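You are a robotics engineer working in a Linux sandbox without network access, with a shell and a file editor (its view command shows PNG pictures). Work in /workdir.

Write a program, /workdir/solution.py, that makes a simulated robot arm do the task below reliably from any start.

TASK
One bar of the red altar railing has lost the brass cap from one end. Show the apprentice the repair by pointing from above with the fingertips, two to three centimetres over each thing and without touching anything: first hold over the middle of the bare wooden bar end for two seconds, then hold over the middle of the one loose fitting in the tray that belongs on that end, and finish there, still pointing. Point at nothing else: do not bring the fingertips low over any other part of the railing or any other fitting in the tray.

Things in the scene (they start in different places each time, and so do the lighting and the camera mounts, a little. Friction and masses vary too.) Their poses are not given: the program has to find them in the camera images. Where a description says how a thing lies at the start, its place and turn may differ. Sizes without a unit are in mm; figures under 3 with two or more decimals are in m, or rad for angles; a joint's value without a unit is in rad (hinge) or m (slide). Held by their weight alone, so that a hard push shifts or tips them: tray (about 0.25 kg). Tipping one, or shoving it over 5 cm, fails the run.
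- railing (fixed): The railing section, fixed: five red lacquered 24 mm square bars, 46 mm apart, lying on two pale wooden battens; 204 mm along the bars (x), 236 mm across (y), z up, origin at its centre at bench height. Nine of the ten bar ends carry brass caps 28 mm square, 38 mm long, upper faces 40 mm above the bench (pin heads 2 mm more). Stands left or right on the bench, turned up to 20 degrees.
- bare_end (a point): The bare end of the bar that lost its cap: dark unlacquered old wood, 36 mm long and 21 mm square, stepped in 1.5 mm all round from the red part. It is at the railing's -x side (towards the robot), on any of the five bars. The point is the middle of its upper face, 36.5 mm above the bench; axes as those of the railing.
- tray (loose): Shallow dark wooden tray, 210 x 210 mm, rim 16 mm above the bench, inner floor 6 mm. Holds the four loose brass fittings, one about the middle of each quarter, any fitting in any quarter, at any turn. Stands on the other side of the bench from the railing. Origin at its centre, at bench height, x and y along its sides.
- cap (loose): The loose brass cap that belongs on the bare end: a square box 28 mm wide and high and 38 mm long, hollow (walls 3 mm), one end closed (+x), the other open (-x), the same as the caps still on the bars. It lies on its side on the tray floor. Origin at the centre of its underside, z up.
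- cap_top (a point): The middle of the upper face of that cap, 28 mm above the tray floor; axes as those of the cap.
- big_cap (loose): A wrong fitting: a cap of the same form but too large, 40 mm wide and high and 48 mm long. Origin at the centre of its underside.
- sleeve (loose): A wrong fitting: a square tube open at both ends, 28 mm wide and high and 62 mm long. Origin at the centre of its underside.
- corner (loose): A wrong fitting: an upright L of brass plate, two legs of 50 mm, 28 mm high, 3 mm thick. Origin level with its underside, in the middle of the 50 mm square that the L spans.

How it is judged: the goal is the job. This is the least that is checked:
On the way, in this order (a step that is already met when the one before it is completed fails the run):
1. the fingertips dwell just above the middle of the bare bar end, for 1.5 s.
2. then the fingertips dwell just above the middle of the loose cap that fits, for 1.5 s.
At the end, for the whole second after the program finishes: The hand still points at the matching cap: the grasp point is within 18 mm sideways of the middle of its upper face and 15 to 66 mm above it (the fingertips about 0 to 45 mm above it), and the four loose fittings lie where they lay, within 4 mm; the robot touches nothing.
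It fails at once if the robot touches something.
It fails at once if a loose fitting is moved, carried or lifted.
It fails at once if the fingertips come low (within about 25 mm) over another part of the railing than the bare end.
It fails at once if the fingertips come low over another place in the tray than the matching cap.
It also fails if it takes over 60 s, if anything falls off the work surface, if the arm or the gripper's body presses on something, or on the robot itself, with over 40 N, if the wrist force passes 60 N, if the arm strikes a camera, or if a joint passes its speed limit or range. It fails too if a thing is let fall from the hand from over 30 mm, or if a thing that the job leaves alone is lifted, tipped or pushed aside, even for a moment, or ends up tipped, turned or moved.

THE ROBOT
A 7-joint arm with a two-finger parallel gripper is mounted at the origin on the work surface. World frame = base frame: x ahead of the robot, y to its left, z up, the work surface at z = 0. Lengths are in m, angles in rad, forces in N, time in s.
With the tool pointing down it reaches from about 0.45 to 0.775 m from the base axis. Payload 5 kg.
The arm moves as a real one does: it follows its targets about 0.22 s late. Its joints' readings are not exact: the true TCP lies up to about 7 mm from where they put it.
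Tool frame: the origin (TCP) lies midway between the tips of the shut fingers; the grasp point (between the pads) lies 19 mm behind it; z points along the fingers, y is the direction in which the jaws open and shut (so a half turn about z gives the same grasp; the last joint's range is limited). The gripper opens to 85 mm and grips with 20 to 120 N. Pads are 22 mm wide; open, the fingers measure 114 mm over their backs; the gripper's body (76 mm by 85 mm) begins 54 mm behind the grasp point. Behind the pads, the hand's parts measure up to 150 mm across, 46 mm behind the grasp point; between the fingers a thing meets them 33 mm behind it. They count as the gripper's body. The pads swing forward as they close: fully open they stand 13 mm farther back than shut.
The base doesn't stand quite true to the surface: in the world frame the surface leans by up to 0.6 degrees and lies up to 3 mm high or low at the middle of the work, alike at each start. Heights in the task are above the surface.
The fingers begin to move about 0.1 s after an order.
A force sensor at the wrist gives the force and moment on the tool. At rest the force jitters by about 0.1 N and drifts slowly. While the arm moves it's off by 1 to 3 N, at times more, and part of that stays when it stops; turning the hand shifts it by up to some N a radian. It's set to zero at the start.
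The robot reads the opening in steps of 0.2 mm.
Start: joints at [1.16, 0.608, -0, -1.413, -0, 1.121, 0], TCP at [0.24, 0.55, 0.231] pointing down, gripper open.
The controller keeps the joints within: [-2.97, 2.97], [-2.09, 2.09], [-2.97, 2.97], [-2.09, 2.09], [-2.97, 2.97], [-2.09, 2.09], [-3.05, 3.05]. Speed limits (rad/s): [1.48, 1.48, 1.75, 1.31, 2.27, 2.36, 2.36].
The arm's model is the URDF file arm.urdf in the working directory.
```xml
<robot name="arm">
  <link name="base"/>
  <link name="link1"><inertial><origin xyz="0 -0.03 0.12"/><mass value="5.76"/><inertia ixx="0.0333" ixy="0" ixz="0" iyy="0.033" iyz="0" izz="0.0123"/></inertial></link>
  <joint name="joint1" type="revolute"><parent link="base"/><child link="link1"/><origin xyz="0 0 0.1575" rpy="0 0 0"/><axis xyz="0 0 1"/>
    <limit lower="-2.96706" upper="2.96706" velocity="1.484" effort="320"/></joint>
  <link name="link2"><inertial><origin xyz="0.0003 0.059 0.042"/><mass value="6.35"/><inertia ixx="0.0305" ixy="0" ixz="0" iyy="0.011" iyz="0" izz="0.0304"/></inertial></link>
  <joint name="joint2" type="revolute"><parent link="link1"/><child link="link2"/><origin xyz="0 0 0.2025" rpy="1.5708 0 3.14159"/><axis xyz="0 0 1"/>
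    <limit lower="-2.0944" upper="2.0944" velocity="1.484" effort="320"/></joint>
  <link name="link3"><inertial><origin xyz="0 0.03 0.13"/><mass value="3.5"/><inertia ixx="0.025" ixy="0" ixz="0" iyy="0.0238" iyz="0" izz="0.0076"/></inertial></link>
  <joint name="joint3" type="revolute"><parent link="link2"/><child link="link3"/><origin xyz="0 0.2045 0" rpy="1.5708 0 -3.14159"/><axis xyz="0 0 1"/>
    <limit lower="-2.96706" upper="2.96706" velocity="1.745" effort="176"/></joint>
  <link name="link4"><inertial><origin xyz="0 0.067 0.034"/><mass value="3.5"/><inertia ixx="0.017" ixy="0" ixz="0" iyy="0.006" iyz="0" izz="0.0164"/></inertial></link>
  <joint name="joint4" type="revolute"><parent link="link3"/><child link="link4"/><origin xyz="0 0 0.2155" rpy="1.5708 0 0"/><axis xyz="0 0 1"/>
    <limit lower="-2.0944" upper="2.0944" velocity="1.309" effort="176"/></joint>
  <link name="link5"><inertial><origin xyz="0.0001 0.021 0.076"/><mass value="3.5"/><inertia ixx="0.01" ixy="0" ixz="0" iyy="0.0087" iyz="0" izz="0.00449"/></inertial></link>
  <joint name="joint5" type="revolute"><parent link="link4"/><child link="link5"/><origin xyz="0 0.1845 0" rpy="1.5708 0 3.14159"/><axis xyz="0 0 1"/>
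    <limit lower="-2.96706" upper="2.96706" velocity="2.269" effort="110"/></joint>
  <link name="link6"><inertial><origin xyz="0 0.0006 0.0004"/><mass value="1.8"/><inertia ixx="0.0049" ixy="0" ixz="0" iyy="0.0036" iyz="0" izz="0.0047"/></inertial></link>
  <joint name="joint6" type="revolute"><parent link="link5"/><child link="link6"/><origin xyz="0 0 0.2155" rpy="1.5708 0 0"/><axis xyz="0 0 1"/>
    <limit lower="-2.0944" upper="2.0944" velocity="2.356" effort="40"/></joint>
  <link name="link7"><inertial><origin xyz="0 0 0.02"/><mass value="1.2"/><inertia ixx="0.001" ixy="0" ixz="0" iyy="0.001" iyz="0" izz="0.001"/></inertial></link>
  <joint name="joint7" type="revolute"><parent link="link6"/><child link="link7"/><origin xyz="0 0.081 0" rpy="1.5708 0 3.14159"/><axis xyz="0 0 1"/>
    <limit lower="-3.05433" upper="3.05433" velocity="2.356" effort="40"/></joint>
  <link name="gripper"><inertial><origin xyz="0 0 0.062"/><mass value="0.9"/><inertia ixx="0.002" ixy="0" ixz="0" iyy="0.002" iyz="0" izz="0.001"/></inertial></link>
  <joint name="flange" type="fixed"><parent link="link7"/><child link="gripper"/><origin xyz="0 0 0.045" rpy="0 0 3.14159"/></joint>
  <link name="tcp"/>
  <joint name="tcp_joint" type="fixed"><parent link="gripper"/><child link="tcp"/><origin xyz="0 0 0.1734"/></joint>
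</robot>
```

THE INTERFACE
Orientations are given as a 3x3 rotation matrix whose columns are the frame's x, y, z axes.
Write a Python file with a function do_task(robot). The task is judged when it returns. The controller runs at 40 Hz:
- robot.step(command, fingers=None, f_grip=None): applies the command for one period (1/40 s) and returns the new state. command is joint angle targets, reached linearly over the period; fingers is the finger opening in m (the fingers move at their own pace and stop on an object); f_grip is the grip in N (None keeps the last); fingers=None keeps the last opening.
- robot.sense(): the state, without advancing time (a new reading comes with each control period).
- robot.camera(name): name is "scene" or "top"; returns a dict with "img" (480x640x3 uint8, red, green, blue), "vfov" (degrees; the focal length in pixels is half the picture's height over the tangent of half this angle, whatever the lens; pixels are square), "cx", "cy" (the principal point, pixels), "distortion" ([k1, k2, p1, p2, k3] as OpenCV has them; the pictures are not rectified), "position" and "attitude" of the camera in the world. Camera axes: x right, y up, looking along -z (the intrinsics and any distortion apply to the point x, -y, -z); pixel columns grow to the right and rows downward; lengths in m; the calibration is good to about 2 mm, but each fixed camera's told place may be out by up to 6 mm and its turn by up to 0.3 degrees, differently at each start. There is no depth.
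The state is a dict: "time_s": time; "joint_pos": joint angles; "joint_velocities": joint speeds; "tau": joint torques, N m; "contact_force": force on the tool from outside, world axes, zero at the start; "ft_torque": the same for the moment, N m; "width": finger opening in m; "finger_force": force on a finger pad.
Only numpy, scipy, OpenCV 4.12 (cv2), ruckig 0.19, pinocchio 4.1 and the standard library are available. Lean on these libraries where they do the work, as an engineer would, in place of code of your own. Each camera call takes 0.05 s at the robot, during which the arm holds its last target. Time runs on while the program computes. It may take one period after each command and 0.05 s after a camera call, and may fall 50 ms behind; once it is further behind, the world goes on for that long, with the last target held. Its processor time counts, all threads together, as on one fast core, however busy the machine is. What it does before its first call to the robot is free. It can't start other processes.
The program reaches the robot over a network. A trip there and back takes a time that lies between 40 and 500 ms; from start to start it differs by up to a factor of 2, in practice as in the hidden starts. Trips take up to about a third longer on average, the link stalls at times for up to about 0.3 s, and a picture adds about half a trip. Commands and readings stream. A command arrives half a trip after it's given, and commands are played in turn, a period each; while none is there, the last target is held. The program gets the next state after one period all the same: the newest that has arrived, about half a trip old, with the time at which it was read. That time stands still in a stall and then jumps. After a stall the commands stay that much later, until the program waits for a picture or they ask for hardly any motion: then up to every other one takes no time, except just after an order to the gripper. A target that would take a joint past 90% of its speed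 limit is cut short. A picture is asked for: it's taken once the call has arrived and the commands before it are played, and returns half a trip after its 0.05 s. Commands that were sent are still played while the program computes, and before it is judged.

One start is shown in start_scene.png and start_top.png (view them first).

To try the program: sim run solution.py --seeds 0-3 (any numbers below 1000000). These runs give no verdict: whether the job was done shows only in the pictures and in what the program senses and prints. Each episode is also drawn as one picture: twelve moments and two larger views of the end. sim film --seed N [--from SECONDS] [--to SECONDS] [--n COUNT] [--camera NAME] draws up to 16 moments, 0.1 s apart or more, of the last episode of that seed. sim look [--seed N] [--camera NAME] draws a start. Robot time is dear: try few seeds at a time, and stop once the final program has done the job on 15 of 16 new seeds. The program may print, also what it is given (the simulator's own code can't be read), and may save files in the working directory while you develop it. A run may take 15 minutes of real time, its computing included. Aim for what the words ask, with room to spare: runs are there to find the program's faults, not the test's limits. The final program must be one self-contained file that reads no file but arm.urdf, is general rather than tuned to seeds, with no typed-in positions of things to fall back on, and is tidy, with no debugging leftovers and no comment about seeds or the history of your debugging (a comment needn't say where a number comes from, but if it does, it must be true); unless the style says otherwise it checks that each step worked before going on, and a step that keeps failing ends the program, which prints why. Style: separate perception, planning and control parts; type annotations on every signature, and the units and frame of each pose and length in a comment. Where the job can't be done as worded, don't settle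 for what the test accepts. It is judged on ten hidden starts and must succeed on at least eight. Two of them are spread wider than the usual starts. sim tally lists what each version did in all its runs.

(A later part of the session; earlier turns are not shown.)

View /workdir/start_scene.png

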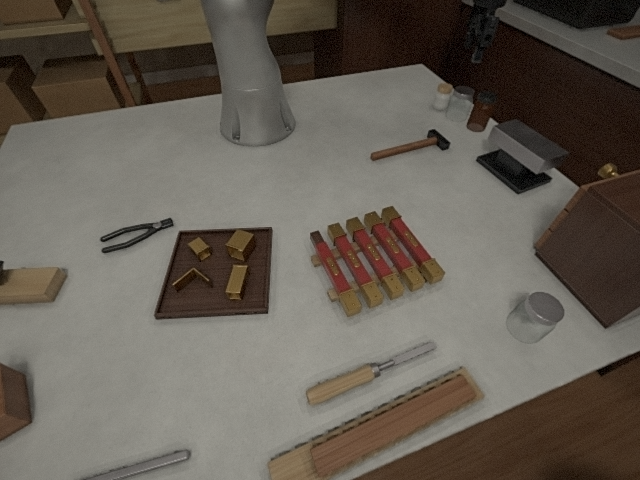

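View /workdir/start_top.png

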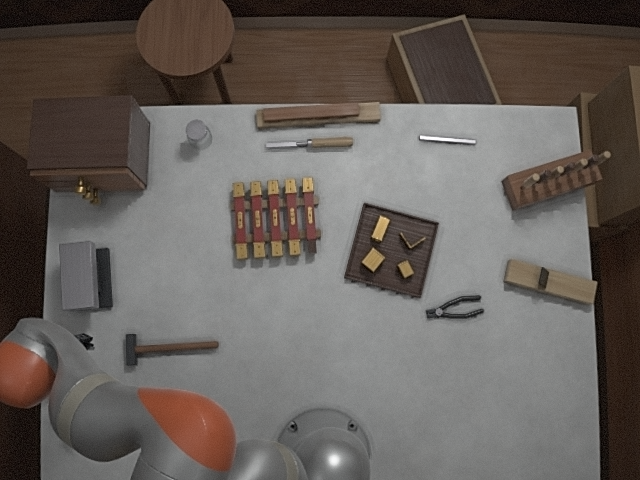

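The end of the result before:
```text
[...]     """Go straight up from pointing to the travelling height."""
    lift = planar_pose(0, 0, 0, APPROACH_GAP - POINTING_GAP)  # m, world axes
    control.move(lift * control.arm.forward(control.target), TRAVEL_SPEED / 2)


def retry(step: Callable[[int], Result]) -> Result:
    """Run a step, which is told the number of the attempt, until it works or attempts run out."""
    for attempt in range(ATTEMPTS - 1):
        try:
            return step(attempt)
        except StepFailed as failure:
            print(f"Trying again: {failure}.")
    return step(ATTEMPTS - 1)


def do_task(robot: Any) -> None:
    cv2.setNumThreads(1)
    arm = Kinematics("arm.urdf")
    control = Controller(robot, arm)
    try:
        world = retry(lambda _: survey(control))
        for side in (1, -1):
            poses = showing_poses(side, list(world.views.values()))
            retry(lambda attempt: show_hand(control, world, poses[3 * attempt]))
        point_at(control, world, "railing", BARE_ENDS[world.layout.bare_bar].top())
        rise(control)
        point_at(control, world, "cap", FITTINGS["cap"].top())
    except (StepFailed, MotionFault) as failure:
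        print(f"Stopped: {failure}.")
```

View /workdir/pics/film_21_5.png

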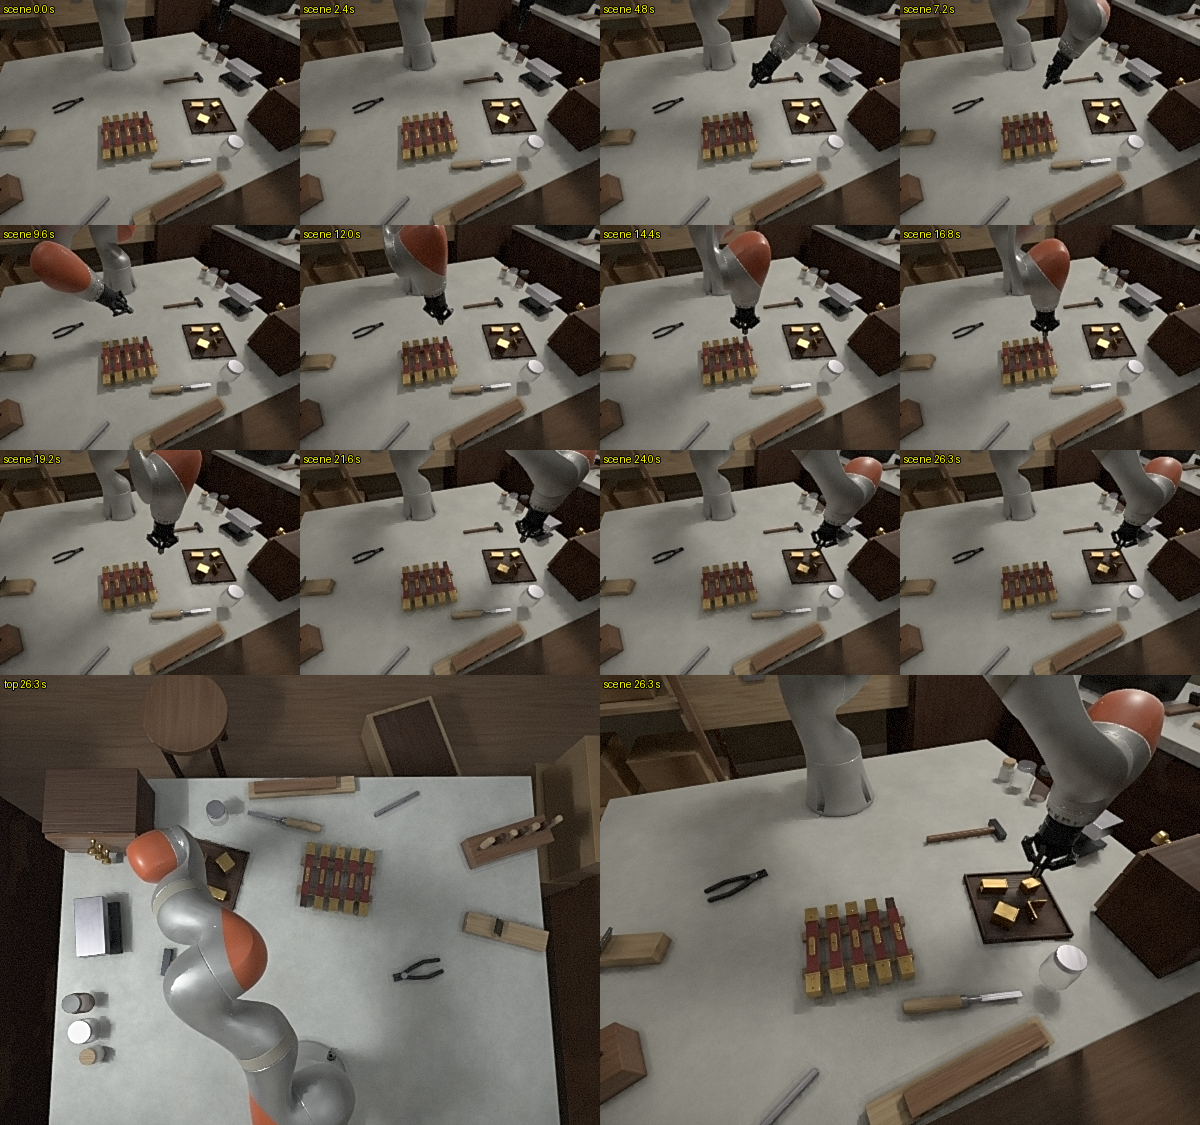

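```bash
cd /workdir; sim run solution.py --seeds 100-107 | grep -v "printed:\|drawn"; cat > v5.py <<'E'
import cv2,glob,sys,numpy as np
L=[]
for s in range(int(sys.argv[1]),int(sys.argv[1])+8):
    im=cv2.imread(glob.glob(f'pics/film_*_{s}.png')[0])
    L.append(np.hstack([cv2.resize(im[225+55:225+200,900+45:900+260],(534,360),interpolation=cv2.INTER_CUBIC),cv2.resize(im[675+110:675+400,690:1120],(534,360),interpolation=cv2.INTER_CUBIC)]))
cv2.imwrite('T.png',np.vstack([np.hstack(L[i:i+2]) for i in range(0,8,2)]))
E
python3 v5.py 100
```

View /workdir/T.png

```text
seed 100: ran (27.4 s, 4.06 s of it while the program computed)
  peaks (forces smoothed over 0.04 s; joint_speed as a share of its limit): {'wrist_N': 1.71, 'joint_speed': 0.55}
    Pointed at the railing: an estimated 24.9 mm above, 0.1 mm aside.
    Pointed at the cap: an estimated 24.9 mm above, 0.2 mm aside.
seed 101: ran (29.77 s, 4.95 s of it while the program computed)
  peaks (forces smoothed over 0.04 s; joint_speed as a share of its limit): {'wrist_N': 1.88, 'joint_speed': 0.54}
    Pointed at the railing: an estimated 25.2 mm above, 0.3 mm aside.
    Pointed at the cap: an estimated 24.9 mm above, 0.2 mm aside.
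seed 102: ran (29.27 s, 3.32 s of it while the program computed)
  peaks (forces smoothed over 0.04 s; joint_speed as a share of its limit): {'wrist_N': 2.36, 'joint_speed': 0.54}
    Pointed at the railing: an estimated 24.9 mm above, 0.1 mm aside.
    Pointed at the cap: an estimated 24.8 mm above, 0.4 mm aside.
seed 103: ran (28.14 s, 3.67 s of it while the program computed)
  peaks (forces smoothed over 0.04 s; joint_speed as a share of its limit): {'wrist_N': 1.6, 'joint_speed': 0.55}
    Pointed at the railing: an estimated 24.9 mm above, 0.1 mm aside.
    Pointed at the cap: an estimated 24.9 mm above, 0.1 mm aside.
seed 104: ran (27.28 s, 3.96 s of it while the program computed)
  peaks (forces smoothed over 0.04 s; joint_speed as a share of its limit): {'wrist_N': 1.74, 'joint_speed': 0.53}
    Pointed at the railing: an estimated 24.8 mm above, 0.2 mm aside.
    Pointed at the cap: an estimated 25.0 mm above, 0.1 mm aside.
seed 105: ran (27.57 s, 3.53 s of it while the program computed)
  peaks (forces smoothed over 0.04 s; joint_speed as a share of its limit): {'wrist_N': 2.2, 'joint_speed': 0.52}
    Pointed at the railing: an estimated 24.9 mm above, 0.2 mm aside.
    Pointed at the cap: an estimated 25.3 mm above, 0.5 mm aside.
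seed 106: ran (27.1 s, 4.3 s of it while the program computed)
  peaks (forces smoothed over 0.04 s; joint_speed as a share of its limit): {'wrist_N': 2.25, 'joint_speed': 0.51}
    Pointed at the railing: an estimated 25.0 mm above, 0.1 mm aside.
    Pointed at the cap: an estimated 24.6 mm above, 0.3 mm aside.
seed 107: ran (27.7 s, 3.77 s of it while the program computed)
  peaks (forces smoothed over 0.04 s; joint_speed as a share of its limit): {'wrist_N': 1.92, 'joint_speed': 0.55}
    Pointed at the railing: an estimated 24.9 mm above, 0.3 mm aside.
    Pointed at the cap: an estimated 24.9 mm above, 0.0 mm aside.
8 run
```

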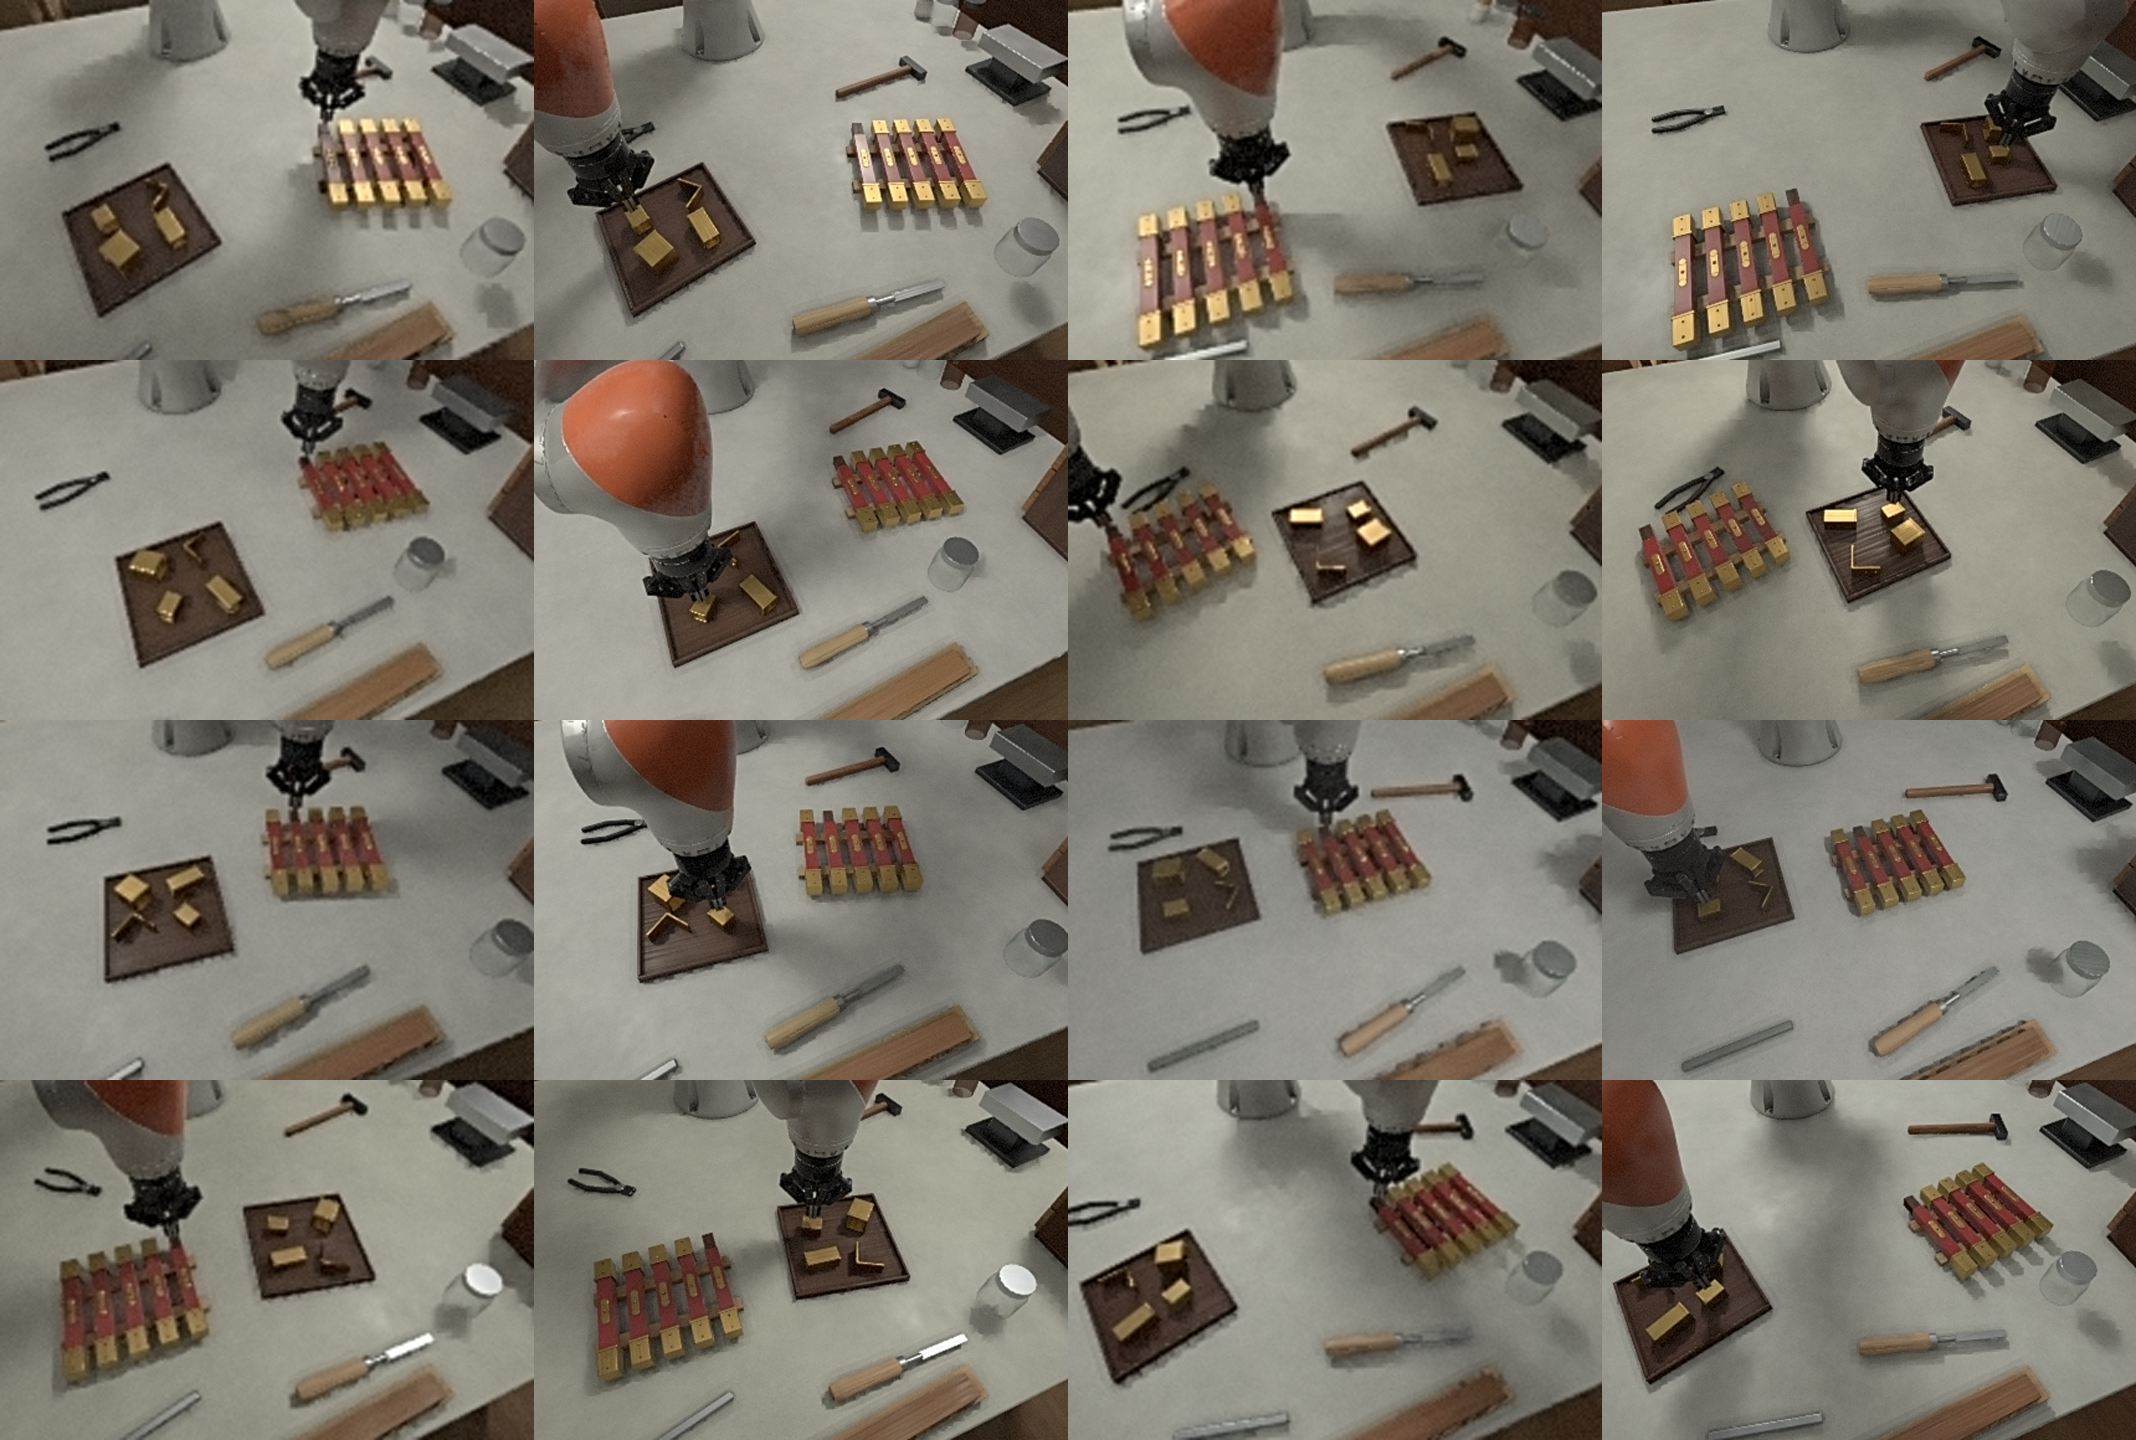

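```bash
cd /workdir; sim run solution.py --seeds 108-115 | grep -v "printed:\|drawn"; python3 v5.py 108; sim tally
```

View /workdir/T.png

```text
seed 108: ran (27.42 s, 3.81 s of it while the program computed)
  peaks (forces smoothed over 0.04 s; joint_speed as a share of its limit): {'wrist_N': 1.61, 'joint_speed': 0.47}
    Pointed at the railing: an estimated 24.9 mm above, 0.2 mm aside.
    Pointed at the cap: an estimated 25.0 mm above, 0.2 mm aside.
seed 109: ran (28.95 s, 4.25 s of it while the program computed)
  peaks (forces smoothed over 0.04 s; joint_speed as a share of its limit): {'wrist_N': 1.56, 'joint_speed': 0.54}
    Pointed at the railing: an estimated 25.0 mm above, 0.0 mm aside.
    Pointed at the cap: an estimated 24.9 mm above, 0.1 mm aside.
seed 110: ran (29.38 s, 3.99 s of it while the program computed)
  peaks (forces smoothed over 0.04 s; joint_speed as a share of its limit): {'wrist_N': 1.49, 'joint_speed': 0.55}
    Pointed at the railing: an estimated 25.0 mm above, 0.2 mm aside.
    Pointed at the cap: an estimated 24.8 mm above, 0.1 mm aside.
seed 111: ran (30.41 s, 3.83 s of it while the program computed)
  peaks (forces smoothed over 0.04 s; joint_speed as a share of its limit): {'wrist_N': 2.37, 'joint_speed': 0.53}
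    Pointed at the railing: an estimated 24.5 mm above, 0.2 mm aside.
    Pointed at the cap: an estimated 24.8 mm above, 0.2 mm aside.
seed 112: ran (29.57 s, 3.48 s of it while the program computed)
  peaks (forces smoothed over 0.04 s; joint_speed as a share of its limit): {'wrist_N': 1.85, 'joint_speed': 0.55}
    Pointed at the railing: an estimated 24.7 mm above, 0.1 mm aside.
    Pointed at the cap: an estimated 25.5 mm above, 0.3 mm aside.
seed 113: ran (28.77 s, 4.06 s of it while the program computed)
  peaks (forces smoothed over 0.04 s; joint_speed as a share of its limit): {'wrist_N': 1.85, 'joint_speed': 0.55}
    Pointed at the railing: an estimated 24.5 mm above, 0.3 mm aside.
    Pointed at the cap: an estimated 25.2 mm above, 0.4 mm aside.
seed 114: ran (28.06 s, 4.26 s of it while the program computed)
  peaks (forces smoothed over 0.04 s; joint_speed as a share of its limit): {'wrist_N': 1.74, 'joint_speed': 0.55}
    Pointed at the railing: an estimated 24.9 mm above, 0.0 mm aside.
    Pointed at the cap: an estimated 25.0 mm above, 0.2 mm aside.
seed 115: ran (29.36 s, 4.06 s of it while the program computed)
  peaks (forces smoothed over 0.04 s; joint_speed as a share of its limit): {'wrist_N': 1.51, 'joint_speed': 0.54}
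    Pointed at the railing: an estimated 24.7 mm above, 0.2 mm aside.
    Pointed at the cap: an estimated 25.1 mm above, 0.2 mm aside.
8 run
version 1, cap.py: 6 runs, on seeds 0-5; peak wrist force 0 N, highest fall 0 mm, largest shift of a thing to be left alone 0 mm
version 2, probe.py: 1 runs, on seeds 6; peak wrist force 2 N, highest fall 0 mm, largest shift of a thing to be left alone 0 mm
version 3, probe.py: 1 runs, on seeds 7; peak wrist force 1 N, highest fall 0 mm, largest shift of a thing to be left alone 0 mm
version 4, rec.py: 4 runs, on seeds 0-3; peak wrist force 1 N, highest fall 0 mm, largest shift of a thing to be left alone 0 mm
version 5, rec.py: 4 runs, on seeds 0-3; peak wrist force 2 N, highest fall 0 mm, largest shift of a thing to be left alone 0 mm
version 6, rec.py: 5 runs, on seeds 0,4-7; peak wrist force 3 N, highest fall 0 mm, largest shift of a thing to be left alone 0 mm
version 7, solution.py as it stands: 16 runs, on seeds 100-115; peak wrist force 2 N, highest fall 0 mm, largest shift of a thing to be left alone 0 mm
```

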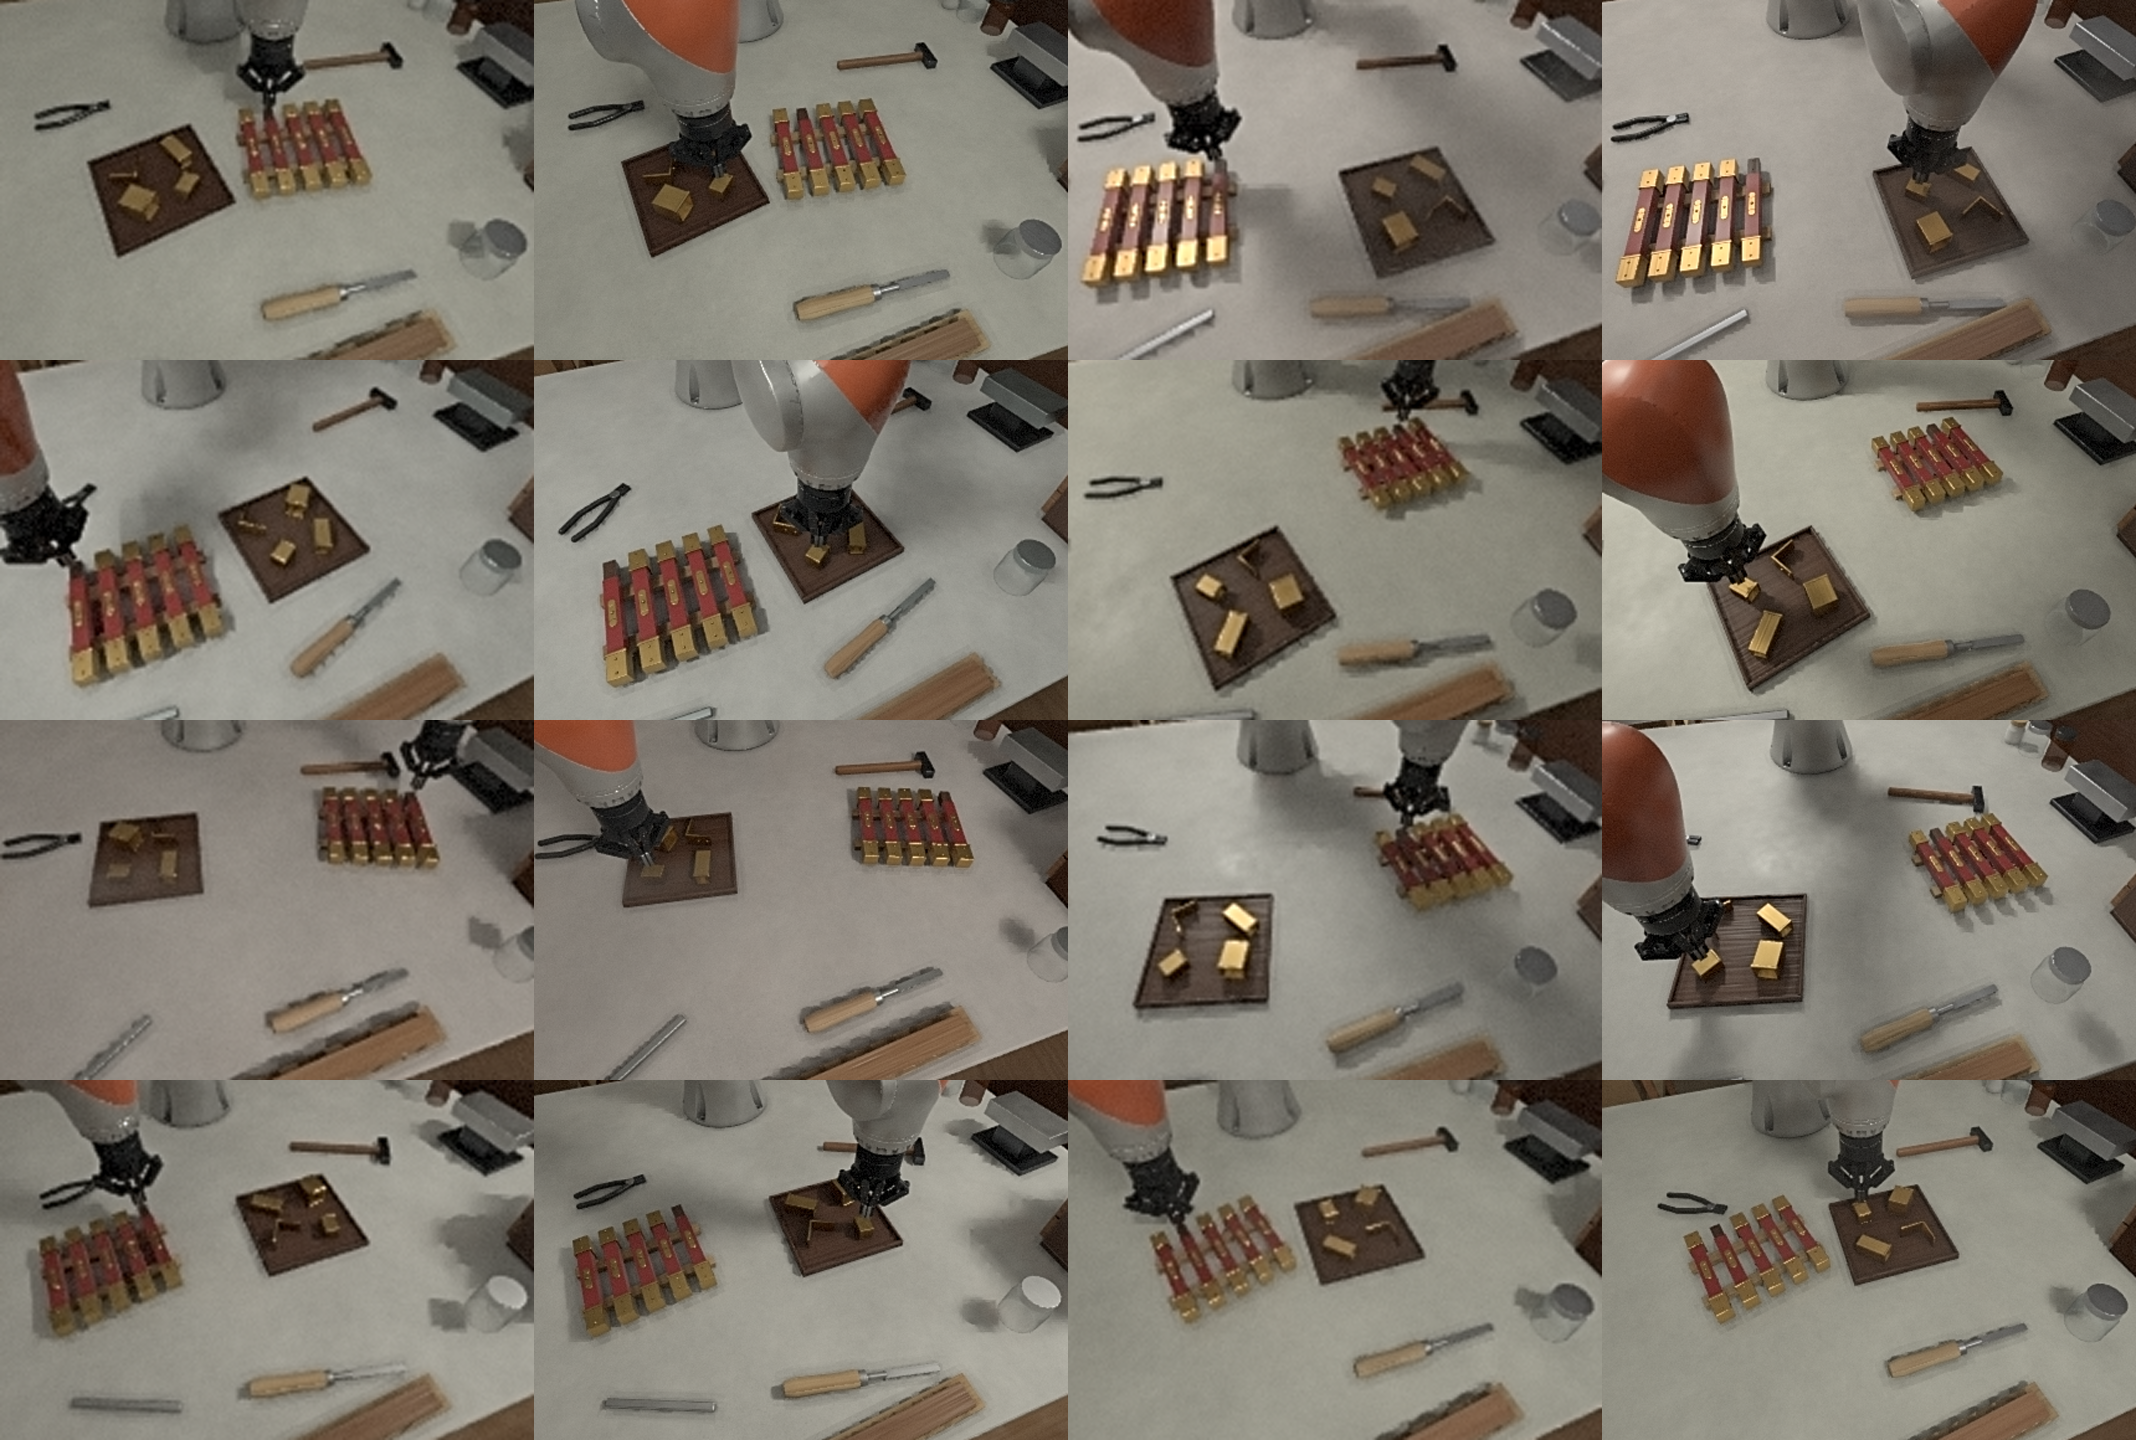

